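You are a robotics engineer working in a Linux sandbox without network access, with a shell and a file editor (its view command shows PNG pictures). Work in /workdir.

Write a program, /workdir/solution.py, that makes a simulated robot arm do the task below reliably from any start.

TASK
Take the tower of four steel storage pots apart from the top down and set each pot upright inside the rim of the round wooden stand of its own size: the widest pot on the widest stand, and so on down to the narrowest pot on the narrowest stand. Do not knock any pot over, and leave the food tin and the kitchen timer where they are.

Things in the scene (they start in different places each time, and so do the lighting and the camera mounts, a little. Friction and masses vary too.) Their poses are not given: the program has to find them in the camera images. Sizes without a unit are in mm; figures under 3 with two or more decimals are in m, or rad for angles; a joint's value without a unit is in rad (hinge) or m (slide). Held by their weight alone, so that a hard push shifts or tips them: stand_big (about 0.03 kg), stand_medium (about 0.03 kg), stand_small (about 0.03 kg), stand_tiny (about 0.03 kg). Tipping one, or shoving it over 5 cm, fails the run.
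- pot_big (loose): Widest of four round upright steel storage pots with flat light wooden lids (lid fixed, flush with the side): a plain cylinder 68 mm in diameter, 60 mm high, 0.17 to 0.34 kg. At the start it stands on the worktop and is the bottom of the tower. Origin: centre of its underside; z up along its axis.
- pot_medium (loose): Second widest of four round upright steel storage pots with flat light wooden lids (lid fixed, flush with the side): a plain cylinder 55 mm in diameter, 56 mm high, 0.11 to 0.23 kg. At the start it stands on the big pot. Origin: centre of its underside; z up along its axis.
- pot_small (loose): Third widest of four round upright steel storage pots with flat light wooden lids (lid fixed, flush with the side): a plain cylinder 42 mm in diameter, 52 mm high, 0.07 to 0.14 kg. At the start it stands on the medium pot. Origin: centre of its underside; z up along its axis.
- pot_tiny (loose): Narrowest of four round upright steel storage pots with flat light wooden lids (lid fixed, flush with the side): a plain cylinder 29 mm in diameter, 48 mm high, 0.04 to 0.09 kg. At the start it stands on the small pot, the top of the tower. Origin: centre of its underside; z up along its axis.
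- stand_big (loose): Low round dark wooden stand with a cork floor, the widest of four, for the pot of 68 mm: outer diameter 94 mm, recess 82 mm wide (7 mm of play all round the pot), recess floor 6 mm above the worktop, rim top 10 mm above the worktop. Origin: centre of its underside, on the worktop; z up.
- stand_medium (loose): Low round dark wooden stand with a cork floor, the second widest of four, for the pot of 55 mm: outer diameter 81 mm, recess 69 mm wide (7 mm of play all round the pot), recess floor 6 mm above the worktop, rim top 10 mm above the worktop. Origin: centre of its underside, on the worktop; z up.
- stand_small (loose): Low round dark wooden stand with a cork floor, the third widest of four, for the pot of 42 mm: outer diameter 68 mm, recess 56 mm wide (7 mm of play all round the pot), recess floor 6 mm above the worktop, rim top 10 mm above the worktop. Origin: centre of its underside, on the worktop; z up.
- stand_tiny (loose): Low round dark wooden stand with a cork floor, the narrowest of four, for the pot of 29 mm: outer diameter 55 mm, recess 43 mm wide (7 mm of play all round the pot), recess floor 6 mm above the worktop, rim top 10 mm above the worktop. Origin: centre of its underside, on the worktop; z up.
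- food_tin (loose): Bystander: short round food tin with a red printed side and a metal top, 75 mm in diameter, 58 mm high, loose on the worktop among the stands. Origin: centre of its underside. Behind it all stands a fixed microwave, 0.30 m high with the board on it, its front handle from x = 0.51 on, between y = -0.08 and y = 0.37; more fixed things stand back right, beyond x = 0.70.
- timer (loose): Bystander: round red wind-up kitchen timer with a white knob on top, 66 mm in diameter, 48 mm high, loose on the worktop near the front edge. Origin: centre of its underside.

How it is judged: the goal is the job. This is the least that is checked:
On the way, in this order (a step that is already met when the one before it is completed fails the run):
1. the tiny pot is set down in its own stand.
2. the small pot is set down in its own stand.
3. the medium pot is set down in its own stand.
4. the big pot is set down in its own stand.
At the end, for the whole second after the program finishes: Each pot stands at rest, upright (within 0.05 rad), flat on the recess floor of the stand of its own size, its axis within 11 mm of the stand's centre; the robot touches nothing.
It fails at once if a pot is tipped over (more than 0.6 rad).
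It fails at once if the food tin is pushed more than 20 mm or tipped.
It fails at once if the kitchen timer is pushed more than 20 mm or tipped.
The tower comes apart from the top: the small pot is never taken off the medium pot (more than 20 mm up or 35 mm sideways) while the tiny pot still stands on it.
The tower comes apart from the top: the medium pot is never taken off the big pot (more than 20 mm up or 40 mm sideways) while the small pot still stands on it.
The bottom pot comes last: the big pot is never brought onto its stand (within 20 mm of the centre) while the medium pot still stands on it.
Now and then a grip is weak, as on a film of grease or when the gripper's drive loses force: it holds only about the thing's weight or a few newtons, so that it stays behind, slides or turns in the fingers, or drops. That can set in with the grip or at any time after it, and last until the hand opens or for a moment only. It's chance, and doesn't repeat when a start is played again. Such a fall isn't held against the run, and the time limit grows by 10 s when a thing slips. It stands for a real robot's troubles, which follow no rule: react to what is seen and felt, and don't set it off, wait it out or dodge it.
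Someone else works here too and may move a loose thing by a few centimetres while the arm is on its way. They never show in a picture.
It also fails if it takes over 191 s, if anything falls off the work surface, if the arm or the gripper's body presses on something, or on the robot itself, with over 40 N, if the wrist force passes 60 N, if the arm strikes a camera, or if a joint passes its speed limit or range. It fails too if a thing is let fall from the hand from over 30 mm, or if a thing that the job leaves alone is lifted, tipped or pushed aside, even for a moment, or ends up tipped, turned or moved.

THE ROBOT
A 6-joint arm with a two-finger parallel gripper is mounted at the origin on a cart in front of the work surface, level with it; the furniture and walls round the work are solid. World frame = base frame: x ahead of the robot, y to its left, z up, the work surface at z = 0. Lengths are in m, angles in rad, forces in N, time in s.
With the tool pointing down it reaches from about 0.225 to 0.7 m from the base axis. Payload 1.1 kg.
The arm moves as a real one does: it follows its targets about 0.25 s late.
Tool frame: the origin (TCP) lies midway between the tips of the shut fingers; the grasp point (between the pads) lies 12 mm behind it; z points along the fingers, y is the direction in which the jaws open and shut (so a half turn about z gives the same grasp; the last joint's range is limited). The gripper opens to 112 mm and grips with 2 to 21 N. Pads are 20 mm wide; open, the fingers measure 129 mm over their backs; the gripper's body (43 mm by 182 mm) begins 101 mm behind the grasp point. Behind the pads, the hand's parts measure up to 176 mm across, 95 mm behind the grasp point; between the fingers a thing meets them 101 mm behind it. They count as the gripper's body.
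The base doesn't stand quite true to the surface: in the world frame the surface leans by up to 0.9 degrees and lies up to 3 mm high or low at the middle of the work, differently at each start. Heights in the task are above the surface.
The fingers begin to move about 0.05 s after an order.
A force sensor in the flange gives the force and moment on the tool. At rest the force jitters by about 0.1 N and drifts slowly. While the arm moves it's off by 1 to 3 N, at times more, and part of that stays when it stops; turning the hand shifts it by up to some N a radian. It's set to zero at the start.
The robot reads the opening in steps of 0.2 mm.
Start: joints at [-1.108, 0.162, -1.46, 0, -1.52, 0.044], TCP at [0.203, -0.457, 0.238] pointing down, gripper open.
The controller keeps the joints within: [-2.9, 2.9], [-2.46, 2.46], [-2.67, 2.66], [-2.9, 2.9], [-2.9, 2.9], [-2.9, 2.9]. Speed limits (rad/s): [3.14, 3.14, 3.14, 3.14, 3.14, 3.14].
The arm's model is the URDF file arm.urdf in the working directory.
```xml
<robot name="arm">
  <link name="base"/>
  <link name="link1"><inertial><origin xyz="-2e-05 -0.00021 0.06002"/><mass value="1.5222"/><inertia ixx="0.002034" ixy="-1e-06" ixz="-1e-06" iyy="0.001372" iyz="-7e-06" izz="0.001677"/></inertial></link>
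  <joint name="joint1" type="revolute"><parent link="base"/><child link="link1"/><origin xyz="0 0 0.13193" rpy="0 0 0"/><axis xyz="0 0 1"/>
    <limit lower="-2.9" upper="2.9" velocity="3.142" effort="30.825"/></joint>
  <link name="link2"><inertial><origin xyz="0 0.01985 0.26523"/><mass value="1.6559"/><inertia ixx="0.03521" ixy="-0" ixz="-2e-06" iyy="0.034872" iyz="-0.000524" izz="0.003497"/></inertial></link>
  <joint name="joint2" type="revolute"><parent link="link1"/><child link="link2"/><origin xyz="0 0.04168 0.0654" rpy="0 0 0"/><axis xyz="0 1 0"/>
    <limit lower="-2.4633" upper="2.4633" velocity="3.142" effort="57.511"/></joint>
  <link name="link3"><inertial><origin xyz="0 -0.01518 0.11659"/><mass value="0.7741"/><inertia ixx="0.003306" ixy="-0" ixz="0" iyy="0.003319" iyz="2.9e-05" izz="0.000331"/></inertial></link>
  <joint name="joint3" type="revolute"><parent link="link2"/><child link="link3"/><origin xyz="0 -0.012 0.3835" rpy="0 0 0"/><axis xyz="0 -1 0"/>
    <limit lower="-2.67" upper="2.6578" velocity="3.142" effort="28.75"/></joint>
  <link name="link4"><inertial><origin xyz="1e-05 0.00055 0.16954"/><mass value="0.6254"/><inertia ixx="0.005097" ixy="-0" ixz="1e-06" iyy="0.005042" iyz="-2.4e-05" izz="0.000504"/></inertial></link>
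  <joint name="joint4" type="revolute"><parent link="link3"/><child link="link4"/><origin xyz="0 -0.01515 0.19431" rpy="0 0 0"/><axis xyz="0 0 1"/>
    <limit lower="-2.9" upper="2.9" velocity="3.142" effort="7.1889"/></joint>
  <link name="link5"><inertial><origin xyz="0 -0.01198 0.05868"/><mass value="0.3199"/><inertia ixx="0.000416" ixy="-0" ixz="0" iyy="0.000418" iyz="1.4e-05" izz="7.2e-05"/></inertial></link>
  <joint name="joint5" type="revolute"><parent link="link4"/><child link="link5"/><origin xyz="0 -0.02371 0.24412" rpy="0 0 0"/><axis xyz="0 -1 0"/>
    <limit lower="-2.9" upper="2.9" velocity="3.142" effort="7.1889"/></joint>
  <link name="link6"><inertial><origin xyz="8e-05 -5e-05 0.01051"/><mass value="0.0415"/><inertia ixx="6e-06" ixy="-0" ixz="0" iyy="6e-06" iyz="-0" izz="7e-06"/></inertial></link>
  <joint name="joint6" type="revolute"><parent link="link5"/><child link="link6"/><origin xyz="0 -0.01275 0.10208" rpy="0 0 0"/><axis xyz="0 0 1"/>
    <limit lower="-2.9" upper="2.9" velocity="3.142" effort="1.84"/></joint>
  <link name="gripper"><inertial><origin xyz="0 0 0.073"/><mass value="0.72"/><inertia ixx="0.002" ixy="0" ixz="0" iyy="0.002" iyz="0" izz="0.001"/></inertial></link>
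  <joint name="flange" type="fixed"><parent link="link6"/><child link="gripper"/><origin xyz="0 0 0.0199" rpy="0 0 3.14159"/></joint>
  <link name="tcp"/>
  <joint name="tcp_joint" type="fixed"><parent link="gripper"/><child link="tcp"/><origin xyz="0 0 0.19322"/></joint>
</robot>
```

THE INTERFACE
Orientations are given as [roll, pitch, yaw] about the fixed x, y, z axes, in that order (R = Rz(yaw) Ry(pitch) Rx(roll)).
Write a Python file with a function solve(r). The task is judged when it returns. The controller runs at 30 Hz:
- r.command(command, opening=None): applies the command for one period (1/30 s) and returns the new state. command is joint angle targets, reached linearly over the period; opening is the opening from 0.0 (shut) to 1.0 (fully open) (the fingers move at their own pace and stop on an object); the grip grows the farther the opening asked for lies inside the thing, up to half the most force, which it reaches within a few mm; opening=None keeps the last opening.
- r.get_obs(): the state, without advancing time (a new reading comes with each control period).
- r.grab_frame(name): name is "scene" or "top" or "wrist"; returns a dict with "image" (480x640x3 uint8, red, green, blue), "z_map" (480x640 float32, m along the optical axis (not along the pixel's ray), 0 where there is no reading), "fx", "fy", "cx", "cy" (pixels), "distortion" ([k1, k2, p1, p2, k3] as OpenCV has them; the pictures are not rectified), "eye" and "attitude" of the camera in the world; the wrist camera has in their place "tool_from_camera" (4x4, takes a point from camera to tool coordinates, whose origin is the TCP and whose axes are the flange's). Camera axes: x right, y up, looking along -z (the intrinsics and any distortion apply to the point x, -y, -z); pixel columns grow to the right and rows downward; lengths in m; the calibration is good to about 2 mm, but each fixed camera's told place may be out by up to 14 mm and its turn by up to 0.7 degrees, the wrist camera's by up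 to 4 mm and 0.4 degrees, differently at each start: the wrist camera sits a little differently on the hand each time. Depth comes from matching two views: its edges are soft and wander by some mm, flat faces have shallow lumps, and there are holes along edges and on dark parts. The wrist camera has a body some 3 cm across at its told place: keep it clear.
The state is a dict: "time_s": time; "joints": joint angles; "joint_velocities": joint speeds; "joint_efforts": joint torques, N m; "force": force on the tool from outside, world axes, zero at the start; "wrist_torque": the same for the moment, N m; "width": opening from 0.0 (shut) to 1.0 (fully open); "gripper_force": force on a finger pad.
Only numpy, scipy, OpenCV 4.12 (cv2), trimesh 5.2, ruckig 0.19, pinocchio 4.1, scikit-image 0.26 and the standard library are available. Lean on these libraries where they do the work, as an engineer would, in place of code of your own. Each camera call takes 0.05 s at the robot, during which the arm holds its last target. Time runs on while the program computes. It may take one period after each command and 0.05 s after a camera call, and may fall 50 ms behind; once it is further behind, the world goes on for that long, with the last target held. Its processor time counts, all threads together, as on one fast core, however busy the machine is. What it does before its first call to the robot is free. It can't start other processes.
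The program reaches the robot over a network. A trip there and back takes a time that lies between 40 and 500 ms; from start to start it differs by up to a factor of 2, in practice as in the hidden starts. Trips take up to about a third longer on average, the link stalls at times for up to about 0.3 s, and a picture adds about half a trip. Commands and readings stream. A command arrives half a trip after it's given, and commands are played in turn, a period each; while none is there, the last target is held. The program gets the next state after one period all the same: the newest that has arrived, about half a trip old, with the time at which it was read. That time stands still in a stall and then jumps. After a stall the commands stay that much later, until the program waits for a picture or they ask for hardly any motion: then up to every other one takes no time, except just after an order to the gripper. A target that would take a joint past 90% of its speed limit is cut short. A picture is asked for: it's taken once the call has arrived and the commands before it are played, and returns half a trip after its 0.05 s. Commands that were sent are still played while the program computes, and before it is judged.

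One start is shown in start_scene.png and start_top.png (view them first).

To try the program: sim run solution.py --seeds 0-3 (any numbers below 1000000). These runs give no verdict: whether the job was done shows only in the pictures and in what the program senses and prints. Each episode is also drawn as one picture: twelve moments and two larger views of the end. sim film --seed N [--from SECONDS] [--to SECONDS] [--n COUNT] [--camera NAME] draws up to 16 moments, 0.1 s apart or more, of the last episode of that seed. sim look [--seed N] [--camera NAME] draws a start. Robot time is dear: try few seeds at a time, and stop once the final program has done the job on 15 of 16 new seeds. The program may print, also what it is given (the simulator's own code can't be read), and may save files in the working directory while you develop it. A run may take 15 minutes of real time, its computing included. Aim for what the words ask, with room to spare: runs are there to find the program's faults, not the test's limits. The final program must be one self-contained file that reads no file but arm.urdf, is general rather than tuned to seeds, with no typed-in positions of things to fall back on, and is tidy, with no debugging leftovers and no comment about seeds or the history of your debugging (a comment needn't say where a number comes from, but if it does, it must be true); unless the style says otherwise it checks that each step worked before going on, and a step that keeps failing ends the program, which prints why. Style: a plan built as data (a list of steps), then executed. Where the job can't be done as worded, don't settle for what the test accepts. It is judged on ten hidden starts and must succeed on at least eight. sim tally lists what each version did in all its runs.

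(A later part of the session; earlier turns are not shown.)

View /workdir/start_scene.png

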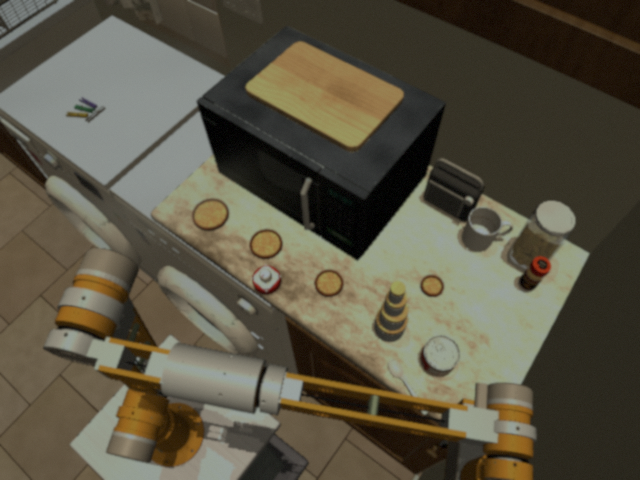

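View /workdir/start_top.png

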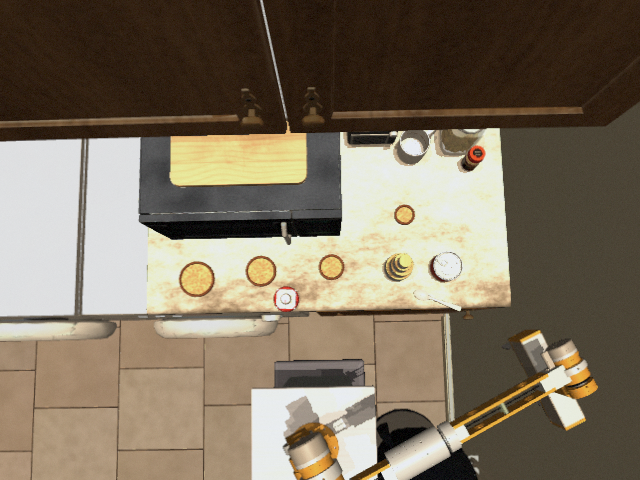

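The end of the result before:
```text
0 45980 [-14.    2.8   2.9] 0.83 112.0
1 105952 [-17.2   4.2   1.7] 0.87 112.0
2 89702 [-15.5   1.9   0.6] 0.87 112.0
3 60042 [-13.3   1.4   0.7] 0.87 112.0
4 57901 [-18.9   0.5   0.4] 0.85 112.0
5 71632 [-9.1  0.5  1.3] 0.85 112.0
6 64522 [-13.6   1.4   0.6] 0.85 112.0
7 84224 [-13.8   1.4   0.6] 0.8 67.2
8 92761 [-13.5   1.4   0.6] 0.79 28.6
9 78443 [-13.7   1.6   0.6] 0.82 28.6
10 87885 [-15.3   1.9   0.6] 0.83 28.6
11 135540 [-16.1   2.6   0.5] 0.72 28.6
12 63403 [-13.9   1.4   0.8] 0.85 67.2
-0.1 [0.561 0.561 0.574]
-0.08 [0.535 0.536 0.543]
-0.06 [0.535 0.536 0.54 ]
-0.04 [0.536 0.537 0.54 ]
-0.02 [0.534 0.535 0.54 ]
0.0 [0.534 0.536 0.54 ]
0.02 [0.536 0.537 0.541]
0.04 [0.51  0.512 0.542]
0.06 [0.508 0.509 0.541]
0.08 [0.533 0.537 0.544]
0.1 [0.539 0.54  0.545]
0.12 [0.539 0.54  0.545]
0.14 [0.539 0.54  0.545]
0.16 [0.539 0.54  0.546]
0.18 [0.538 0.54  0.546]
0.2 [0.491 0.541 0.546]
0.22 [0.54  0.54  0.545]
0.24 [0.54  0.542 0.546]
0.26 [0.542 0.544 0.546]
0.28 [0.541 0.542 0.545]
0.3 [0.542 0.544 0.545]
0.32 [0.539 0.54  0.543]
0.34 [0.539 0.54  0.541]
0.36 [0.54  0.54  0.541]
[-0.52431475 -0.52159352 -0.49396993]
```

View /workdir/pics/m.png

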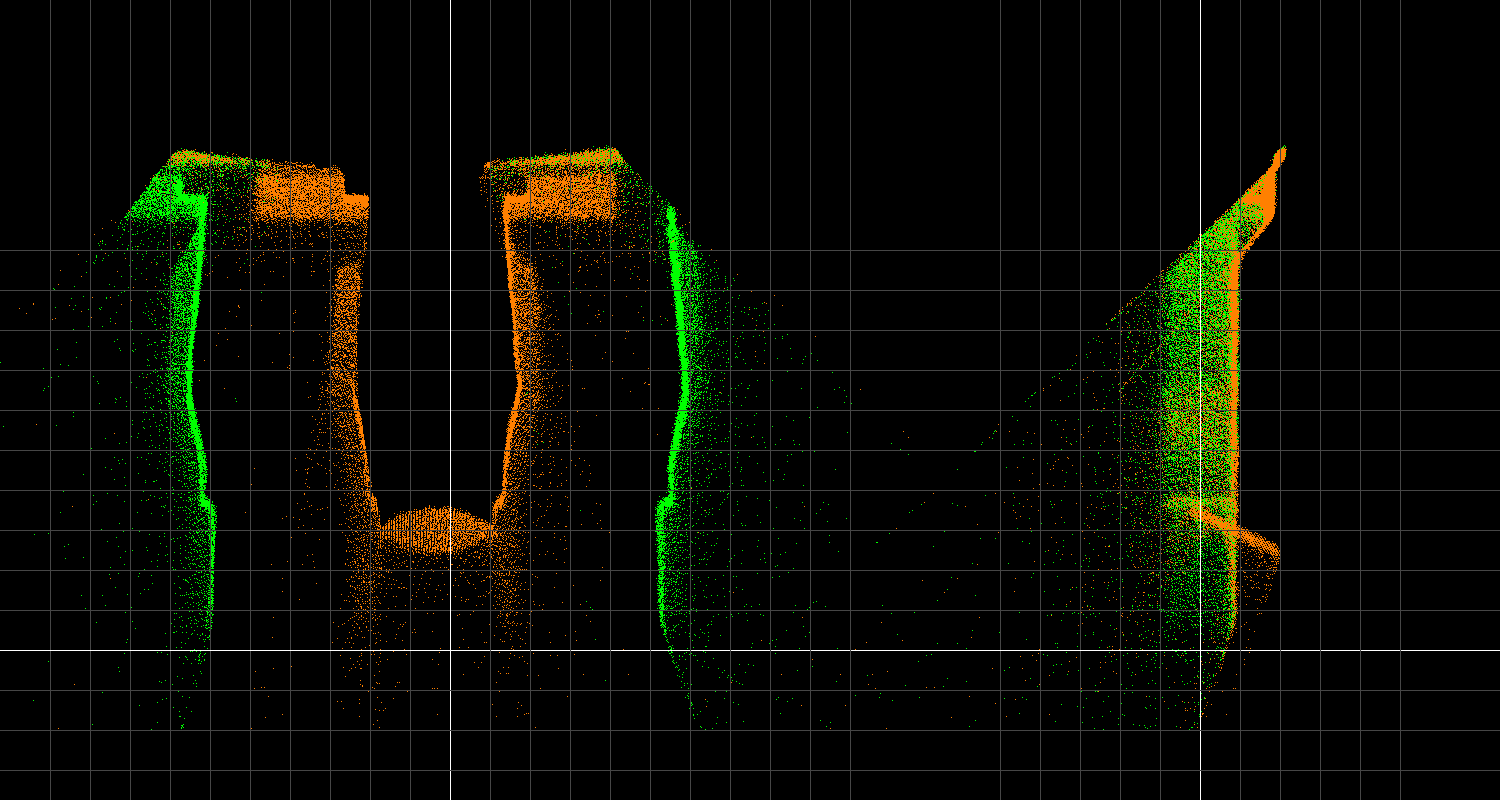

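```bash
cd /workdir; cat > solution.py <<'E'
"""Take a tower of four pots apart and set each pot in the stand of its own size.

Everything is measured with the wrist camera. The hand leans back towards the robot, which
puts that camera straight above the grasp point and keeps the hand clear of the microwave.
The job is the list PLAN at the end of the file; each step checks its own result and, if that
is wrong, names the step to resume from.

Lengths are in m, angles in rad. A hand pose is [x, y, z, heading, lean] of the grasp point.
"""
from collections import Counter
from functools import cached_property
from typing import Callable, NamedTuple

import cv2
import numpy as np
import pinocchio as pin
import ruckig
from scipy import ndimage
from scipy.spatial.transform import Rotation


class Pot(NamedTuple):
    name: str
    radius: float
    height: float


POTS = (Pot("tiny", 0.0145, 0.048), Pot("small", 0.021, 0.052),
        Pot("medium", 0.0275, 0.056), Pot("big", 0.034, 0.060))
PLAY, RIM_WIDTH = 0.007, 0.006      # gap between a pot and the rim of its stand; the rim itself
FLOOR, RIM = 0.006, 0.010           # heights of a stand's floor and rim
WORK_MIN, WORK_MAX = np.array([0.25, -0.60]), np.array([0.75, 0.50])    # region that is mapped

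PERIOD = 1 / 30
FULL_OPENING = 0.112
TIP_TO_GRASP = 0.012
FIRM_GRIP = 8.0                     # N on a pad; a sound grip reads 10.5
LEAN = np.radians(25)
SURVEY_POSES = [np.array([0.37, y, 0.30, 0.0, LEAN]) for y in (-0.25, 0.0, 0.22)]
GRIP_HEIGHT = 0.027                 # grasp point above the underside of a pot
HOVER = 0.045                       # grasp point above a lid when looking at it
FINGER_GAP = 0.013                  # between each open finger and the pot
TEST_LIFT = 0.015
MAX_FAILURES = 5                    # of any one step

MM = 0.001                          # also the pixel size of the straightened pictures
UP = np.array([0.0, 0.0, 1.0])


class Setback(Exception):
    """A step did not work; the plan resumes from `action` (for `pot`, if one is named)."""

    def __init__(self, reason, action, pot=None):
        super().__init__(reason)
        self.action, self.pot = action, pot


# ---------------------------------------------------------------------------------- geometry

def hand_rotation(heading, lean):
    heading, lean = np.broadcast_arrays(heading, lean)
    angles = np.stack([np.full(lean.shape, np.pi), -lean, heading], axis=-1)
    return Rotation.from_euler("xyz", angles).as_matrix()


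def raised(pose, dz):
    return pose + [0, 0, dz, 0, 0]


class Plane(NamedTuple):
    """A roughly level plane; for a lid or the floor of a stand, `centre` is its middle."""
    centre: np.ndarray
    normal: np.ndarray

    @staticmethod
    def fit(points, tolerances):
        inliers = points
        for tolerance in tolerances:
            centre = inliers.mean(axis=0, dtype=float)
            normal = np.linalg.eigh(np.cov(inliers.T))[1][:, 0]
            plane = Plane(centre, normal * np.sign(normal[2]))
            near = np.abs(plane.rise(points)) < tolerance
            if near.sum() > 10:
                inliers = points[near]
        return plane

    def rise(self, points):
        return (points - self.centre) @ self.normal

    def moved_to(self, xy, rise=0.0):
        """The parallel plane `rise` higher, centred over xy."""
        z = self.centre[2] - (xy - self.centre[:2]) @ self.normal[:2] / self.normal[2]
        return Plane(np.array([*xy, z + rise]), self.normal)

    def axes(self):
        u = np.cross([0, 1, 0], self.normal)
        u /= np.linalg.norm(u)
        return np.column_stack([u, np.cross(self.normal, u)])

    def tilt_from(self, other):
        return np.arccos(min(1.0, self.normal @ other.normal))


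def apart(a, b):
    """Horizontal distance between two points or poses."""
    return np.linalg.norm(a[:2] - b[:2])


# ---------------------------------------------------------------------------------- the arm

def timing(length, speed):
    """Fractions of a jerk-limited move over `length`, one for each control period."""
    if length < 1e-5:
        return np.ones(1)
    request = ruckig.InputParameter(1)
    request.current_position, request.target_position = [0.0], [length]
    request.max_velocity, request.max_acceleration, request.max_jerk = [speed], [0.9], [5.0]
    trajectory = ruckig.Trajectory(1)
    ruckig.Ruckig(1).calculate(request, trajectory)
    times = np.arange(PERIOD, trajectory.duration + PERIOD, PERIOD)
    return np.array([trajectory.at_time(t)[0][0] for t in times]) / length


def through(waypoints, speed):
    """Poses, one for each period, along straight lines through the waypoints."""
    waypoints = np.array(waypoints)
    lengths = np.linalg.norm(np.diff(waypoints, axis=0) * [1, 1, 1, 0.3, 0.4], axis=1)
    marks = np.r_[0, np.cumsum(lengths + 1e-9)]
    along = timing(marks[-1], speed) * marks[-1]
    return np.column_stack([np.interp(along, marks, column) for column in waypoints.T])


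class Arm:
    def __init__(self, robot):
        self.robot = robot
        self.model = pin.buildModelFromUrdf("arm.urdf")
        self.data = self.model.createData()
        self.tcp = self.model.getFrameId("tcp")
        self.state = robot.get_obs()
        self.target = np.array(self.state["joints"])
        self.opening = FULL_OPENING
        hand = self.hand()
        self.pose = np.r_[hand.translation, np.arctan2(hand.rotation[1, 0], hand.rotation[0, 0]),
                          np.arcsin(hand.rotation[2, 0])]

    def hand(self, joints=None):
        """Tool axes at the grasp point, for the given joint angles or else the measured ones."""
        joints = self.state["joints"] if joints is None else joints
        pin.framesForwardKinematics(self.model, self.data, np.asarray(joints))
        return self.data.oMf[self.tcp] * pin.SE3(np.eye(3), -TIP_TO_GRASP * UP)

    @property
    def width(self):
        return self.state["width"] * FULL_OPENING

    def joints_for(self, pose):
        goal = pin.SE3(hand_rotation(pose[3], pose[4]), pose[:3].copy())
        joints = self.target.copy()
        for _ in range(20):
            error = pin.log6(self.hand(joints).actInv(goal)).vector
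            if np.abs(error).max() < 1e-5:
                break
            jacobian = pin.computeFrameJacobian(self.model, self.data, joints, self.tcp)
            joints += np.linalg.solve(jacobian, error)
        if (np.abs(error).max() > 1e-3 or np.abs(joints - self.target).max() > 2.6 * PERIOD
                or np.any(np.abs(joints) > self.model.upperPositionLimit - 0.05)):
            raise RuntimeError(f"the arm cannot follow the path at {pose.round(3)}")
        return joints

    def tick(self):
        self.state = self.robot.command(self.target, self.opening / FULL_OPENING)

    def wait(self, seconds, until=lambda: False):
        for _ in range(round(seconds / PERIOD)):
            if until():
                return True
            self.tick()
        return False

    def follow(self, poses, stop=lambda: False):
        """Stream the poses and wait for the arm to arrive. False if `stop` came true first."""
        for pose in poses:
            self.pose, self.target = pose, self.joints_for(pose)
            self.tick()
            if stop():
                return False
        self.wait(0.2, stop)
        self.wait(2.0, lambda: stop() or self.arrived())
        return not stop()

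    def arrived(self):
        return (np.linalg.norm(self.hand().translation - self.pose[:3]) < 1.5 * MM
                and np.abs(self.state["joint_velocities"]).max() < 0.05)

    def line(self, goal, speed=0.15, stop=lambda: False):
        return self.follow(through([self.pose, goal], speed), stop)

    def force(self):
        """Force on the tool, averaged over a few periods."""
        readings = []
        for _ in range(5):
            self.tick()
            readings.append(self.state["force"])
        return np.mean(readings, axis=0)

    def bump_guard(self):
        """A stop condition that comes true when the hand meets something."""
        before = np.array(self.state["force"])
        return lambda: np.linalg.norm(self.state["force"] - before) > 9.0

    def move_fingers(self, opening, speed=0.07):
        steps = int(abs(opening - self.opening) / speed / PERIOD) + 1
        for self.opening in np.linspace(self.opening, opening, steps + 1)[1:]:
            self.tick()


# ---------------------------------------------------------------------------------- vision

def match_circles(image, visible, edges, contrast, allowed=True):
    """Find concentric circular edges, given as (radius, +1 if the image rises outwards else -1).

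    Returns their centre (from the middle of the picture), the share of the edges that is in
    sight, and how well that share agrees with the picture (0 to 1).
    """
    smooth = cv2.GaussianBlur(image.astype(np.float32), (0, 0), 1.0)
    gx, gy = (cv2.Sobel(smooth, -1, *order, scale=1 / 8) for order in ((1, 0), (0, 1)))
    visible = visible.astype(np.float32)
    weight = visible / np.maximum(np.hypot(gx, gy), contrast)
    reach = int(max(radius for radius, _ in edges) / MM) + 4
    dy, dx = np.mgrid[-reach:reach + 1, -reach:reach + 1]
    rho = np.hypot(dx, dy) + 1e-6
    band = sum(sign * np.exp(-0.5 * (rho - radius / MM) ** 2) for radius, sign in edges)
    band /= np.abs(band).sum()

    def correlate(layer, kernel):
        return cv2.filter2D(layer, -1, kernel.astype(np.float32), borderType=cv2.BORDER_CONSTANT)

    score = correlate(gx * weight, band * dx / rho) + correlate(gy * weight, band * dy / rho)
    in_sight = correlate(visible, np.abs(band))
    merit = np.where(allowed, score - 0.35 * in_sight, -1)
    row, column = np.unravel_index(merit.argmax(), merit.shape)
    offset = (np.array([column, row]) - (np.array(image.shape[::-1]) - 1) / 2) * MM
    return offset, in_sight[row, column], score[row, column] / max(in_sight[row, column], 0.01)


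def grown(mask, pixels):
    disc = cv2.getStructuringElement(cv2.MORPH_ELLIPSE, (2 * pixels + 1,) * 2)
    return cv2.dilate(mask.astype(np.uint8), disc) > 0


class WristCamera:
    """Takes rectified pictures. The first one, in which the open finger pads must appear
    symmetric, corrects the sideways error of the camera's told place."""

    def __init__(self, arm):
        self.arm = arm
        frame = arm.robot.grab_frame("wrist")
        self.matrix = np.array([[frame["fx"], 0, frame["cx"]], [0, frame["fy"], frame["cy"]], [0, 0, 1]])
        rows, columns = frame["z_map"].shape
        self.maps = cv2.initUndistortRectifyMap(self.matrix, np.asarray(frame["distortion"]), None,
                                                self.matrix, (columns, rows), cv2.CV_32FC1)
        pixels = np.dstack([*np.meshgrid(np.arange(columns), np.arange(rows)), np.ones((rows, columns))])
        self.rays = (pixels @ np.linalg.inv(self.matrix).T).astype(np.float32)
        self.mount = np.array(frame["tool_from_camera"]) @ np.diag([1.0, -1, -1, 1])
        self.mount[2, 3] += TIP_TO_GRASP

        depth = cv2.remap(frame["z_map"], *self.maps, cv2.INTER_NEAREST)
        x, y, z = self.points(depth, self.mount)[depth > 0].T
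        pads = (np.abs(x) < 0.005) & (-0.020 < z) & (z < -0.005)
        sides = [y[pads & (np.abs(side * y - arm.width / 2) < 0.008)] for side in (-1, 1)]
        if min(map(len, sides)) < 20:
            raise RuntimeError("the wrist camera does not see the finger pads")
        self.mount[1, 3] -= np.mean([np.median(side) for side in sides])

    def points(self, depth, transform):
        return cv2.transform(self.rays * depth[..., None], transform[:3])

    def view(self, table):
        frame = self.arm.robot.grab_frame("wrist")
        self.arm.state = self.arm.robot.get_obs()
        return View(self, frame, self.arm.hand(), self.arm.width, table)


class View:
    """One wrist picture, with a point in the world behind each pixel."""

    def __init__(self, camera, frame, hand, width, table):
        self.hand = hand
        self.image = cv2.remap(frame["image"], *camera.maps, cv2.INTER_LINEAR)
        depth = cv2.remap(frame["z_map"], *camera.maps, cv2.INTER_NEAREST)
        self.measured = depth > 0
        nearest = ndimage.distance_transform_edt(~self.measured, return_distances=False, return_indices=True)
        self.depth = cv2.medianBlur(depth[tuple(nearest)], 3)
        self.pixel_size = self.depth / camera.matrix[0, 0]
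        world_from_camera = hand.homogeneous @ camera.mount
        self.projection = camera.matrix @ np.linalg.inv(world_from_camera)[:3]
        self.points = camera.points(self.depth, world_from_camera)

        x, y, z = cv2.split(camera.points(self.depth, camera.mount))
        outside_pad = np.abs(y) - width / 2
        fingers = (np.abs(x) < 0.018) & (-0.002 < outside_pad) & (outside_pad < 0.020) & (z < 0.020)
        self.own_hand = grown(fingers | ((z < -0.080) & (np.abs(x) < 0.04) & (np.abs(y) < 0.11)), 3)
        self.usable = ~self.own_hand & (cv2.inRange(self.points, (*WORK_MIN, -0.03), (*WORK_MAX, 0.35)) > 0)

        sample = self.points[::4, ::4][self.usable[::4, ::4]]
        low = sample[np.abs(table.rise(sample)) < 0.015]
        self.table = Plane.fit(low, (0.006, 0.003, 0.002, 0.002, 0.002)) if len(low) > 1000 else table
        self.height = self.table.rise(self.points).astype(np.float32)

    def straighten(self, layer, plane, size):
        """The layer as it lies on a square of the plane, `size` across."""
        pixels = 2 * int(size / MM / 2) + 1
        axes = plane.axes() * MM
        corner = plane.centre - axes.sum(axis=1) * (pixels - 1) / 2
        homography = self.projection @ np.vstack([np.column_stack([axes, corner]), [0, 0, 1]])
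        return cv2.warpPerspective(layer.astype(np.float32), homography, (pixels, pixels),
                                   flags=cv2.INTER_LINEAR | cv2.WARP_INVERSE_MAP)

    def stand(self, pot, near, within):
        """The floor of the pot's stand, found by its dark rim, and how much of the rim matched."""
        inner = pot.radius + PLAY
        plane = self.table.moved_to(near[:2], (FLOOR + RIM) / 2)
        size = 2 * (within + inner + 2 * RIM_WIDTH)
        red = np.log(self.straighten(self.image[..., 0], plane, size) + 8)
        low = self.usable & (np.abs(self.height - 0.005) < 0.011)
        visible = ~grown(self.straighten(low, plane, size) < 0.99, 2)
        offset, in_sight, agreement = match_circles(red, visible, [(inner, -1), (inner + RIM_WIDTH, 1)], 0.1)
        if in_sight < 0.2 or agreement < 0.5:
            return None, 0.0
        centre = plane.centre + plane.axes() @ offset
        return self.table.moved_to(centre[:2], FLOOR), in_sight * agreement

    @cached_property
    def flats(self):
        """Planes of the roughly level patches that are high enough to be lids."""
        smooth = cv2.GaussianBlur(self.height, (0, 0), 1.5)
        slope = np.hypot(*np.gradient(smooth)) / self.pixel_size
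        level = self.usable & (slope < 0.7) & (self.height > POTS[0].height - 0.008)
        count, labels = cv2.connectedComponents((~grown(~level, 2)).astype(np.uint8))
        areas = np.bincount(labels.ravel(), self.pixel_size.ravel() ** 2)
        return [Plane.fit(self.points[labels == label], (0.002, 0.001, 0.001))
                for label in range(1, count) if 1e-4 < areas[label] < 6e-3]

    def lid(self, pot):
        """The pot's lid, if it is in sight with nothing standing on it."""
        best, best_match = None, 0.0
        for flat in self.flats:
            if self.table.rise(flat.centre) < pot.height - 0.006:
                continue
            size = 2 * pot.radius + 0.05
            rise = flat.rise(self.straighten(self.points, flat, size))
            hidden = (self.straighten(self.usable | (self.height < 0) & ~self.own_hand, flat, size) < 0.99)
            hidden |= rise > 0.008
            face = np.abs(rise) < 0.005
            offset, in_sight, agreement = match_circles(face, ~grown(hidden, 1), [(pot.radius, -1)], 0.15)
            across = (np.indices(face.shape)[::-1].T - (len(face) - 1) / 2).transpose(1, 0, 2) * MM
            middle = np.linalg.norm(across - offset, axis=-1) < 0.7 * pot.radius
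            if (in_sight > 0.3 and agreement > 0.6 and face[middle].mean() > 0.9
                    and in_sight * agreement > best_match):
                best = Plane(flat.centre + flat.axes() @ offset, flat.normal)
                best_match = in_sight * agreement
        return best


# ---------------------------------------------------------------------------------- free space

def box_points(xs, ys, zs):
    """Points that fill a box, at most 12 mm apart."""
    grids = [np.linspace(a, b, int(abs(b - a) / 0.012) + 2) for a, b in (xs, ys, zs)]
    return np.stack(np.meshgrid(*grids), axis=-1).reshape(-1, 3)


def hand_shape(opening):
    """Points on the fingers, the underside of the gripper's body and the camera (hand frame)."""
    half = opening / 2
    finger = np.vstack([box_points((-0.01, 0.01), (half, half + 0.009), (-0.02, TIP_TO_GRASP)),
                        box_points((-0.01, 0.01), (half + 0.005, half + 0.015), (-0.09, -0.03))])
    return np.vstack([finger, finger * [1, -1, 1],
                      box_points((-0.022, 0.022), (-0.091, 0.091), (-0.101, -0.092)),
                      box_points((-0.022, -0.022), (-0.091, 0.091), (-0.18, -0.11)),
                      box_points((0.056, 0.096), (-0.035, 0.005), (-0.18, -0.142))])


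def in_column(points, centre, radius):
    return np.linalg.norm(points[..., :2] - centre[:2], axis=-1) < radius


class Obstacles:
    """Points on whatever stands on the worktop, kept up to date from each picture."""
    CELL = 0.003

    def __init__(self):
        self.points = np.zeros((0, 3))

    def update(self, view, held):
        window = np.ones((5, 5), np.uint8)
        nearest = cv2.erode(view.depth, window)
        u, v, depth = view.projection @ np.c_[self.points, np.ones(len(self.points))].T
        pixels = np.array([v, u]) / np.maximum(depth, 1e-3)
        seen = ndimage.map_coordinates(np.where(view.own_hand, 0, nearest), pixels, order=0)
        kept = self.points[(depth < 0.05) | (seen < depth + 0.012)]

        solid = cv2.dilate(view.depth, window) - nearest < 0.03
        new = view.points[view.usable & view.measured & solid & (view.height > 0.016)][::2]
        points = np.vstack([new, kept])
        if held:
            grasp = view.hand.translation
            points = points[~in_column(points, grasp, held.radius + 0.02) | (points[:, 2] < grasp[2] - 0.035)]
        cells = np.floor(points / (2 * self.CELL)).astype(np.int64) @ [1 << 20, 1 << 10, 1]
        self.points = points[np.unique(cells, return_index=True)[1]]

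    def height_map(self, margin, without=None):
        """Greatest height within `margin` of each cell; `without` is a column to leave out."""
        points = self.points if without is None else self.points[~in_column(self.points, *without)]
        heights = np.zeros(((WORK_MAX - WORK_MIN) / self.CELL).astype(int) + 2, np.float32)
        np.maximum.at(heights, tuple(((points[:, :2] - WORK_MIN) / self.CELL + 0.5).astype(int).T), points[:, 2])
        size = 2 * round(margin / self.CELL) + 1
        return cv2.dilate(heights, cv2.getStructuringElement(cv2.MORPH_ELLIPSE, (size, size)))

    def lowest(self, poses, shape, heights):
        """For each pose, the height of the grasp point at which the shape meets the height map."""
        offsets = shape @ hand_rotation(poses[:, 3], poses[:, 4]).transpose(0, 2, 1)
        cells = (poses[:, None, :2] + offsets[..., :2] - WORK_MIN) / self.CELL
        below = ndimage.map_coordinates(heights, np.moveaxis(cells, -1, 0), order=0)
        return (below - offsets[..., 2]).max(axis=1)

    def best_heading(self, pose, opening, without):
        """The heading nearest to straight ahead among those that leave the hand the most room."""
        poses = np.tile(pose, (17, 1))
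        poses[:, 3] = sorted(np.linspace(-0.8, 0.8, 17), key=abs)
        for margin in (0.021, 0.015, 0.012, 0.009, 0.006, 0.003):
            heights = self.height_map(margin, without)
            free = self.lowest(poses, hand_shape(opening), heights * (heights > 0) - (heights == 0)) < pose[2] - 0.008
            if free.any():
                return poses[free.argmax(), 3]
        return None

    def route(self, start, goal, shape, speed):
        """Poses for the lowest of a few ways to the goal, which rise over whatever is in the way.
        They end above the goal if the goal itself lacks the room."""
        heights = np.maximum(self.height_map(0.015), RIM)
        ways = []
        for lane in (None, start[0], goal[0], min(start[0], goal[0]) - 0.02):
            vias = [] if lane is None else [np.r_[lane, start[1:]], np.r_[lane, goal[1:]]]
            level = np.array([start, *vias, goal]) * [1, 1, 0, 1, 1]
            poses = np.pad(np.vstack([level[0], through(level, speed)]), ((4, 4), (0, 0)), "edge")
            poses = ndimage.uniform_filter1d(poses, 9, axis=0, mode="nearest")
            poses[:, 2] = self.lowest(poses, shape, heights) + 0.02
            ways.append(poses)
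        poses = min(ways, key=lambda way: max(way[:, 2].max(), start[2], goal[2]) + 0.002 * len(way))

        spare, ease, climb = 60, 5, 0.25 * PERIOD
        poses = np.pad(poses, ((spare, spare), (0, 0)), "edge")
        z = poses[:, 2]
        z[:spare], z[-spare:] = start[2], max(goal[2], z[-1])
        z[spare:-spare] = np.minimum(np.maximum.accumulate(z), np.maximum.accumulate(z[::-1])[::-1])[spare:-spare]
        lead = np.maximum(np.abs(np.arange(-spare, spare + 1)) - ease, 0)
        z = ndimage.grey_dilation(z, structure=-climb * lead, mode="nearest")
        poses[:, 2] = ndimage.uniform_filter1d(z, 2 * ease + 1, mode="nearest")
        moving = np.flatnonzero(np.abs(np.diff(poses, axis=0)).max(axis=1) > 1e-6)
        return poses[moving[0] + 1:moving[-1] + 2] if len(moving) else poses[-1:]


# ---------------------------------------------------------------------------------- the job

class Job:
    """What is known about the scene, and the steps of the plan."""

    def __init__(self, robot):
        self.arm = Arm(robot)
        self.camera = WristCamera(self.arm)
        self.obstacles = Obstacles()
        self.table = Plane(np.array([*(WORK_MIN + WORK_MAX) / 2, 0.0]), UP)
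        self.lids = {}          # pot -> where its lid was last seen, or is expected
        self.stands = {}        # pot -> where the floor of its stand was last seen
        self.placed = set()
        self.held = None        # the pot in the fingers
        self.base = None        # the middle of its underside, in the hand frame
        self.lean = LEAN        # the lean of the hand at which it is upright

    def say(self, text):
        print(f"{self.arm.state['time_s']:6.1f} s  {text}")

    def look(self):
        view = self.camera.view(self.table)
        self.table = view.table
        self.obstacles.update(view, self.held)
        return view

    def dropped(self):
        return self.held is not None and self.arm.width < 2 * self.held.radius - 0.005

    def check_held(self):
        if self.dropped():
            self.held = None
            raise Setback("the pot fell out of the fingers", Job.search)

    def travel(self, goal):
        """Move over the worktop to the goal, or to as near above it as there is room."""
        shape = hand_shape(max(self.arm.opening, self.arm.width))
        if self.held:
            turns = np.linspace(0, 2 * np.pi, 20)
            rim = self.held.radius * np.column_stack([np.cos(turns), np.sin(turns), 0 * turns])
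            room_to_slide = np.vstack([rim, rim / 2]) - 0.015 * UP
            shape = np.vstack([shape, self.base + room_to_slide @ hand_rotation(0.0, self.lean)])
        speed = 0.3 if self.held else 0.4
        self.arm.follow(self.obstacles.route(self.arm.pose, goal, shape, speed), self.dropped)
        self.check_held()

    def sweep(self):
        """Pictures of the whole worktop, starting at the nearer end."""
        for pose in SURVEY_POSES[::1 if self.arm.pose[1] < 0 else -1]:
            self.travel(pose)
            yield self.look()

    @staticmethod
    def best_stand(pot, views):
        sightings = [view.stand(pot, view.hand.translation + [0.1, 0, 0], 0.2) for view in views]
        return max(sightings, key=lambda sighting: sighting[1])[0]

    @staticmethod
    def best_lid(pot, views):
        sightings = [(apart(lid.centre, view.hand.translation), lid) for view in views if (lid := view.lid(pot))]
        return min(sightings, key=lambda sighting: sighting[0])[1] if sightings else None

    def roomiest(self, pose, pot, centre):
        """The pose, turned to the heading that leaves the open hand the most room round the pot."""
        heading = self.obstacles.best_heading(pose, 2 * (pot.radius + FINGER_GAP), (centre, pot.radius + 0.008))
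        if heading is None:
            raise RuntimeError(f"there is no room for the hand at {pose[:3].round(3)}")
        return np.r_[pose[:3], heading, pose[4]]

    def grasp_pose(self, pot):
        lid = self.lids[pot]
        point = lid.centre - lid.normal * (pot.height - GRIP_HEIGHT)
        return self.roomiest(np.r_[point, 0.0, LEAN], pot, lid.centre)

    def placing_pose(self, pot, floor):
        """The hand pose at which the held pot stands upright on the middle of the floor."""
        pose = np.r_[floor.centre - hand_rotation(0.0, self.lean) @ self.base, 0.0, self.lean]
        heading = self.roomiest(pose, pot, floor.centre)[3]
        return np.r_[floor.centre - hand_rotation(heading, self.lean) @ self.base, heading, self.lean]

    def measure_held(self, pot, view):
        """Update how the pot sits in the fingers; False if its lid is not between them."""
        lid = view.lid(pot)
        if lid is None or np.linalg.norm(lid.centre - view.hand.translation) > 0.05:
            return False
        axis, upright = (view.hand.rotation.T @ plane.normal for plane in (lid, view.table))
        turn = np.arctan2(axis[0], -axis[2]) - np.arctan2(upright[0], -upright[2])
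        if abs(turn) < 0.03:
            turn, axis = 0.0, upright
        self.lean = self.arm.pose[4] + turn
        self.base = view.hand.actInv(lid.centre) - pot.height * axis
        self.lids[pot] = lid
        self.say(f"   held {(hand_rotation(0., self.lean) @ self.base * 1000).round(1)} turn {turn:.3f} grip {self.arm.state['gripper_force']:.1f}")  # DEV
        return True

    def look_at_held(self, pot):
        view = self.look()
        if not self.measure_held(pot, view):
            self.arm.wait(0.3)
            self.check_held()
            raise Setback("the pot's lid is not seen between the fingers", Job.carry)
        return view

    def touch_down(self, pose):
        """Lower the pot until it is felt to stand, about at the pose, and take the pressure off.
        Returns how far above the pose that was."""
        arm = self.arm
        free = arm.force()[2]
        arm.line(raised(pose, -0.004), 0.008, lambda: arm.state["force"][2] > free + 2.0 or self.dropped())
        arm.wait(0.5)
        rest = arm.hand().translation[2]
        self.say(f"   touch {(rest - pose[2]) * 1000:.1f} force {arm.state['force'][2] - free:.1f}")  # DEV
        arm.line(raised(pose, rest - pose[2] + 0.001))
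        return rest - pose[2]

    def let_go(self, pot):
        """Open the fingers and rise to where the whole pot can be seen."""
        arm = self.arm
        arm.move_fingers(2 * (pot.radius + FINGER_GAP))
        if not arm.wait(2.0, lambda: arm.width > arm.opening - 0.006):
            raise RuntimeError("the fingers do not open")
        self.held = None
        arm.line(raised(arm.pose, pot.height - GRIP_HEIGHT + HOVER), 0.25)

    def fault(self, pot, lid, floor):
        """What is wrong with the way the pot stands in its stand, if anything."""
        if lid is None or floor is None:
            return "it is not seen in its stand"
        off, high, tilt = apart(lid.centre, floor.centre), floor.rise(lid.centre) - pot.height, lid.tilt_from(floor)
        self.say(f"{pot.name} pot: {off / MM:.1f} mm off centre, {high / MM:.1f} mm high, tilt {tilt:.3f}")
        if off > PLAY + 0.001 or abs(high) > 0.003 or tilt > 0.06:
            return "it does not stand flat on the floor of its stand"
        return None

    # The steps.

    def survey(self, _):
        """Find the tower and the four stands."""
        if not len(self.obstacles.points):
            self.arm.line(SURVEY_POSES[0], 0.4)
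        views = list(self.sweep())
        top = self.best_lid(POTS[0], views)
        if top is None:
            raise Setback("the top of the tower is not seen", Job.survey)
        for pot in POTS:
            self.stands[pot] = self.best_stand(pot, views)
            if self.stands[pot] is None:
                raise Setback(f"the {pot.name} stand is not seen", Job.survey)
            self.lids[pot] = top
            top = Plane(top.centre - pot.height * UP, UP)
            self.say(f"   stand {pot.name} {self.stands[pot].centre.round(4)} lid {self.lids[pot].centre.round(4)}")  # DEV

    def search(self, pot):
        """Find a pot that is not where it was expected; nothing to do if it is."""
        if self.lids[pot] is not None and self.arm.width > 2 * pot.radius - 0.005 or self.arm.opening > 2 * pot.radius:
            if self.lids[pot] is not None:
                return
        self.arm.line(np.r_[self.arm.pose[:2], max(self.arm.pose[2], 0.25), self.arm.pose[3:]], 0.3)
        self.arm.opening = 2 * (pot.radius + FINGER_GAP)
        self.lids[pot] = self.look().lid(pot) or self.best_lid(pot, list(self.sweep()))
        if self.lids[pot] is None:
            raise Setback("the pot is not seen standing anywhere", Job.search)

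    def reach(self, pot):
        """Hover over the pot and see where it is now."""
        self.arm.opening = 2 * (pot.radius + FINGER_GAP)
        expected = self.lids[pot].centre
        self.travel(np.r_[expected + HOVER * UP, self.grasp_pose(pot)[3:]])
        lid = self.lids[pot] = self.look().lid(pot)
        if lid is None:
            raise Setback("the pot is not where it was", Job.search)
        self.say(f"   lid {lid.centre.round(4)} moved {((lid.centre - expected) * 1000).round(1)}")  # DEV
        if apart(lid.centre, expected) > 0.012:
            raise Setback("the pot has been moved", Job.reach)

    def grasp(self, pot):
        """Lower the open fingers round the pot, centre them on it and close them."""
        arm = self.arm
        pose = self.grasp_pose(pot)
        above = np.r_[pose[:2], arm.pose[2], pose[3:]]
        clear = arm.follow(np.vstack([through([arm.pose, above], 0.2), through([above, pose], 0.1)]), arm.bump_guard())
        lid = self.look().lid(pot) if clear else None
        if lid is None or apart(lid.centre, self.lids[pot].centre) > 0.008:
            arm.line(above)
            raise Setback("the pot is not between the fingers", Job.reach)
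        shift = lid.centre - self.lids[pot].centre
        self.say(f"   grasp heading {pose[3]:.1f} shift {(shift * 1000).round(1)}")  # DEV
        if np.linalg.norm(shift) > 0.0015:
            arm.line(pose + [*shift, 0, 0])
        self.lids[pot] = lid
        arm.move_fingers(2 * pot.radius - 0.010, 0.05)
        firm = arm.wait(1.5, lambda: arm.state["gripper_force"] > FIRM_GRIP)
        if not firm or abs(arm.width - 2 * pot.radius) > 0.003:
            reason = f"poor grip: {arm.state['gripper_force']:.1f} N at {arm.width / MM:.1f} mm"
            self.let_go(pot)
            raise Setback(reason, Job.reach)
        self.held = pot

    def lift(self, pot):
        """Lift a little and see that the pot comes along; if not, put it back."""
        arm = self.arm
        start, lid = arm.pose, self.lids[pot]
        arm.line(raised(start, TEST_LIFT))
        seen = self.measure_held(pot, self.look())
        lifted = self.lids[pot].centre[2] - lid.centre[2] if seen else TEST_LIFT
        grip = arm.state["gripper_force"]
        if not seen or lifted < TEST_LIFT - 0.004 or abs(self.lean - LEAN) > 0.1 or grip < FIRM_GRIP:
            if lifted > 0.002:
                self.touch_down(raised(arm.pose, -lifted))
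            self.let_go(pot)
            self.lids[pot] = lid
            raise Setback(f"the pot slips: it rose {lifted / MM:.0f} mm, grip {grip:.1f} N", Job.reach)

    def carry(self, pot):
        """Bring the pot to where the camera sees past it to the stand, and find the stand again."""
        expected = self.stands[pot]
        pose = raised(self.placing_pose(pot, expected), 0.04)
        for ahead, aside in ((-0.04, 0.0), (-0.02, 0.08), (-0.02, -0.08)):
            self.travel(pose + [*hand_rotation(pose[3], 0.0)[:2, :2] @ [ahead, aside], 0, 0, 0])
            floor, match = self.look_at_held(pot).stand(pot, expected.centre, 0.06)
            if floor:
                self.say(f"   stand moved {((floor.centre - expected.centre) * 1000).round(1)} match {match:.2f} z {self.arm.pose[2]:.3f}")  # DEV
                self.stands[pot] = floor
                return
        raise Setback("the stand is not where it was", Job.carry)

    def set_down(self, pot):
        """Lower the pot to just over the rim, check pot and stand once more, and touch down."""
        arm = self.arm
        pose = self.placing_pose(pot, self.stands[pot])
        above = np.r_[pose[:2], arm.pose[2], pose[3:]]
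        self.travel(above)
        bumped = arm.bump_guard()
        clear = arm.line(raised(pose, 0.010), 0.1, lambda: bumped() or self.dropped())
        self.check_held()
        if not clear:
            arm.line(above)
            raise Setback("something is in the way over the stand", Job.carry)
        floor, match = self.look_at_held(pot).stand(pot, self.stands[pot].centre, 0.06)
        if floor: self.say(f"   last look {((floor.centre - self.stands[pot].centre) * 1000).round(1)} match {match:.2f} heading {pose[3]:.1f}")  # DEV
        if floor and apart(floor.centre, self.stands[pot].centre) > 0.005:
            self.stands[pot] = floor
            raise Setback("the stand has been moved", Job.carry)
        pose = np.r_[self.stands[pot].centre - hand_rotation(pose[3], self.lean) @ self.base, pose[3], self.lean]
        if apart(pose, arm.pose) > 0.002:
            arm.line(raised(pose, 0.010))
        if self.touch_down(pose) > 0.003 and not self.dropped():
            raise Setback("the pot touched down too high", Job.carry)

    def release(self, pot):
        """Let go and see that the pot stands in its stand."""
        self.let_go(pot)
        view = self.look()
        self.lids[pot] = view.lid(pot)
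        floor, match = view.stand(pot, self.stands[pot].centre, 0.03)
        self.say(f"   match {match:.2f}")  # DEV
        self.stands[pot] = floor or self.stands[pot]
        if fault := self.fault(pot, self.lids[pot], self.stands[pot]):
            raise Setback(fault, Job.search)
        self.placed.add(pot)

    def inspect(self, _):
        """Look over all four pots again."""
        views = list(self.sweep())
        for pot in POTS:
            self.lids[pot] = self.best_lid(pot, views)
            self.stands[pot] = self.best_stand(pot, views) or self.stands[pot]
            if fault := self.fault(pot, self.lids[pot], self.stands[pot]):
                self.placed.discard(pot)
                raise Setback(f"{pot.name} pot: {fault}", Job.search, pot)


class Step(NamedTuple):
    action: Callable
    pot: Pot | None = None

    def __str__(self):
        return self.action.__name__ + (f" ({self.pot.name} pot)" if self.pot else "")


PLAN = [Step(Job.survey),
        *(Step(action, pot) for pot in POTS for action in
          (Job.search, Job.reach, Job.grasp, Job.lift, Job.carry, Job.set_down, Job.release)),
        Step(Job.inspect)]


def execute(plan, job):
    failures = Counter()
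    index = 0
    while index < len(plan):
        step = plan[index]
        index += 1
        if step.pot in job.placed:
            continue
        try:
            step.action(job, step.pot)
        except Setback as setback:
            job.say(f"{step}: {setback}")
            failures[step] += 1
            if failures[step] == MAX_FAILURES:
                raise RuntimeError(f"{step} keeps failing: {setback}") from setback
            index = plan.index(Step(setback.action, setback.pot or step.pot))
    job.say("done: each pot stands in its own stand")


def solve(r):
    try:
        execute(PLAN, Job(r))
    except RuntimeError as error:
        print(f"Stopped: {error}")
E
cat > dev/offline.py <<'E'
import sys,pickle,time; sys.path.insert(0,'.')
import numpy as np, solution as S
np.set_printoptions(suppress=True,linewidth=150)
class R:
    def __init__(s,pics): s.pics=pics; s.i=0
    def get_obs(s): return s.pics[s.i][1]
    def grab_frame(s,n): return s.pics[s.i][0]
def load(fn):
    log,pics=pickle.load(open(fn,'rb'))[:2]
    r=R(pics); return r,S.Job(r),log
if __name__=="__main__":
    r,j,log=load(sys.argv[1])
    print(j.camera.mount[:3,3], r.pics[0][0]['tool_from_camera'][:3,3])
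    orig=S.match_circles
    def mc(*a,**k):
        o=orig(*a,**k); last.append(o); return o
    S.match_circles=mc
    for r.i in (map(int,sys.argv[2:]) if sys.argv[2:] else range(1,len(r.pics))):
        t=time.process_time(); v=j.look(); t1=time.process_time()-t
        print('---',r.i,round(r.get_obs()['time_s'],1),v.hand.translation.round(3),f'{t1:.3f}s',len(j.obstacles.points),len(v.flats))
        for p in S.POTS:
            last=[];t=time.process_time();l=v.lid(p);t1=time.process_time()-t
            if l: print('  lid',p.name,(l.centre*1e3).round(1),round(l.tilt_from(v.table),3),round(v.table.rise(l.centre)*1e3,1),[(round(float(a),2),round(float(b),2)) for _,a,b in last],f'{t1:.3f}s')
            last=[];t=time.process_time();l,m=v.stand(p,v.hand.translation+[.1,0,0],.2);t1=time.process_time()-t
            print('  stand',p.name,l and (l.centre*1e3).round(1),np.round(last[0][1:],2),f'{t1:.3f}s')
E
python dev/offline.py dev/p1.pkl 1 2 3 4 6 7 8 9 11 12
```

```text
[ 0.0758815 -0.0113784 -0.1615635] [ 0.0758815  -0.01461833 -0.1735635 ]
--- 1 5.6 [ 0.4  -0.25  0.3 ] 0.036s 4492 3
  stand tiny [ 584.7 -272.3    4.3] [1.   0.94] 0.028s
  stand small [447.7 -60.3   7.5] [1.   0.95] 0.033s
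  stand medium [ 460.7 -376.3    6. ] [1.   0.93] 0.039s
  stand big [ 431.7 -195.3    7.2] [1.   0.94] 0.046s
--- 2 8.6 [ 0.4 -0.   0.3] 0.035s 8095 5
  lid tiny [445.2 125.7 216.6] 0.02 215.7 [(1.0, 0.38), (0.33, 0.45), (1.0, 0.67), (-0.0, -0.0), (1.0, 0.36)] 0.012s
  stand tiny None [0.1  0.82] 0.028s
  stand small [447.  -60.1   6.6] [1.   0.91] 0.033s
  stand medium None [0.66 0.41] 0.039s
  lid big [438.9 313.3  56. ] 0.009 54.6 [(0.35, 0.39), (0.35, 0.41), (0.06, 0.02), (0.76, 0.72)] 0.017s
  stand big [ 430.  -195.1    6.6] [0.68 0.94] 0.046s
--- 3 10.9 [0.406 0.145 0.3  ] 0.031s 9789 4
  lid tiny [444.  128.8 216.7] 0.027 215.7 [(0.45, 0.36), (1.0, 0.61), (0.0, -0.0), (1.0, 0.4)] 0.010s
  stand tiny None [0.12 0.83] 0.027s
  stand small [446.1 -59.    6.6] [0.72 0.91] 0.034s
  stand medium None [0.06 0.85] 0.038s
  stand big None [0.04 0.86] 0.045s
--- 4 13.8 [0.443 0.134 0.27 ] 0.025s 10240 6
  lid tiny [444.8 127.7 216.3] 0.017 215.8 [(0.48, 0.24), (0.7, 0.22), (0.35, 0.58), (1.0, 0.3), (1.0, 0.75), (1.0, 0.37)] 0.014s
  stand tiny None [0.13 0.93] 0.029s
  stand small [445.4 -58.3   6.4] [0.9  0.95] 0.033s
  stand medium None [0.17 0.82] 0.039s
  stand big [439.4 327.7   6.8] [0.29 0.5 ] 0.046s
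--- 6 21.1 [0.444 0.132 0.27 ] 0.025s 10463 4
  lid tiny [445.5 128.6 216.6] 0.006 215.7 [(0.54, 0.26), (0.0, 0.0), (1.0, 0.63), (1.0, 0.44)] 0.010s
  stand tiny [451.9 -64.    6.5] [0.46 0.69] 0.027s
  stand small [445.9 -59.    6.6] [0.38 0.92] 0.033s
  stand medium [439.9 -54.    6.7] [0.34 0.74] 0.038s
  stand big None [0.09 0.72] 0.045s
--- 7 24.9 [0.445 0.132 0.197] 0.027s 10625 3
  lid tiny [445.7 128.2 216.5] 0.002 215.6 [(1.0, 0.33), (1.0, 0.75), (1.0, 0.37)] 0.008s
  stand tiny None [0.16 0.92] 0.028s
  stand small [446.4 -58.4   6.5] [1.   0.87] 0.033s
  stand medium [438.4 320.6   7.2] [0.21 0.82] 0.039s
  stand big None [0.29 0.47] 0.046s
--- 8 27.1 [0.446 0.131 0.197] 0.030s 10702 2
  lid tiny [445.9 129.9 216.5] 0.006 215.7 [(1.0, 0.29), (0.46, 0.75)] 0.006s
  stand tiny None [0.16 0.92] 0.029s
  stand small [446.7 -58.3   6.5] [1.   0.87] 0.033s
  stand medium [438.7 320.7   7.2] [0.22 0.83] 0.040s
  stand big None [0.3  0.46] 0.046s
--- 9 29.2 [0.445 0.132 0.236] 0.028s 10776 4
  lid tiny [445.4 129.8 255.4] 0.002 254.5 [(0.3, 0.47), (0.24, 0.52), (1.0, 0.3), (0.49, 0.72)] 0.011s
  stand tiny None [0.15 0.88] 0.028s
  stand small [446.4 -58.4   6.6] [1.   0.88] 0.033s
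  stand medium None [0.19 0.84] 0.039s
  stand big None [0.27 0.44] 0.045s
--- 11 33.5 [ 0.415 -0.04   0.12 ] 0.026s 11074 4
  lid tiny [415.5 -40.8 139.9] 0.006 139.0 [(0.49, 0.57), (0.6, 0.47), (0.48, 0.71), (1.0, 0.4)] 0.010s
  stand tiny [ 582.4 -270.9    3.7] [0.53 0.88] 0.028s
  stand small [446.4 -59.9   6.4] [0.62 0.9 ] 0.033s
  stand medium [442.4 132.1   7. ] [0.27 0.78] 0.039s
  stand big [ 431.4 -194.9    6.3] [1.   0.89] 0.046s
--- 12 43.9 [0.445 0.131 0.27 ] 0.032s 11047 4
  stand tiny None [0.13 0.93] 0.028s
  stand small [446.4 -58.5   6.7] [0.96 0.9 ] 0.034s
  stand medium None [0.2  0.77] 0.040s
  stand big None [0.29 0.43] 0.046s
```

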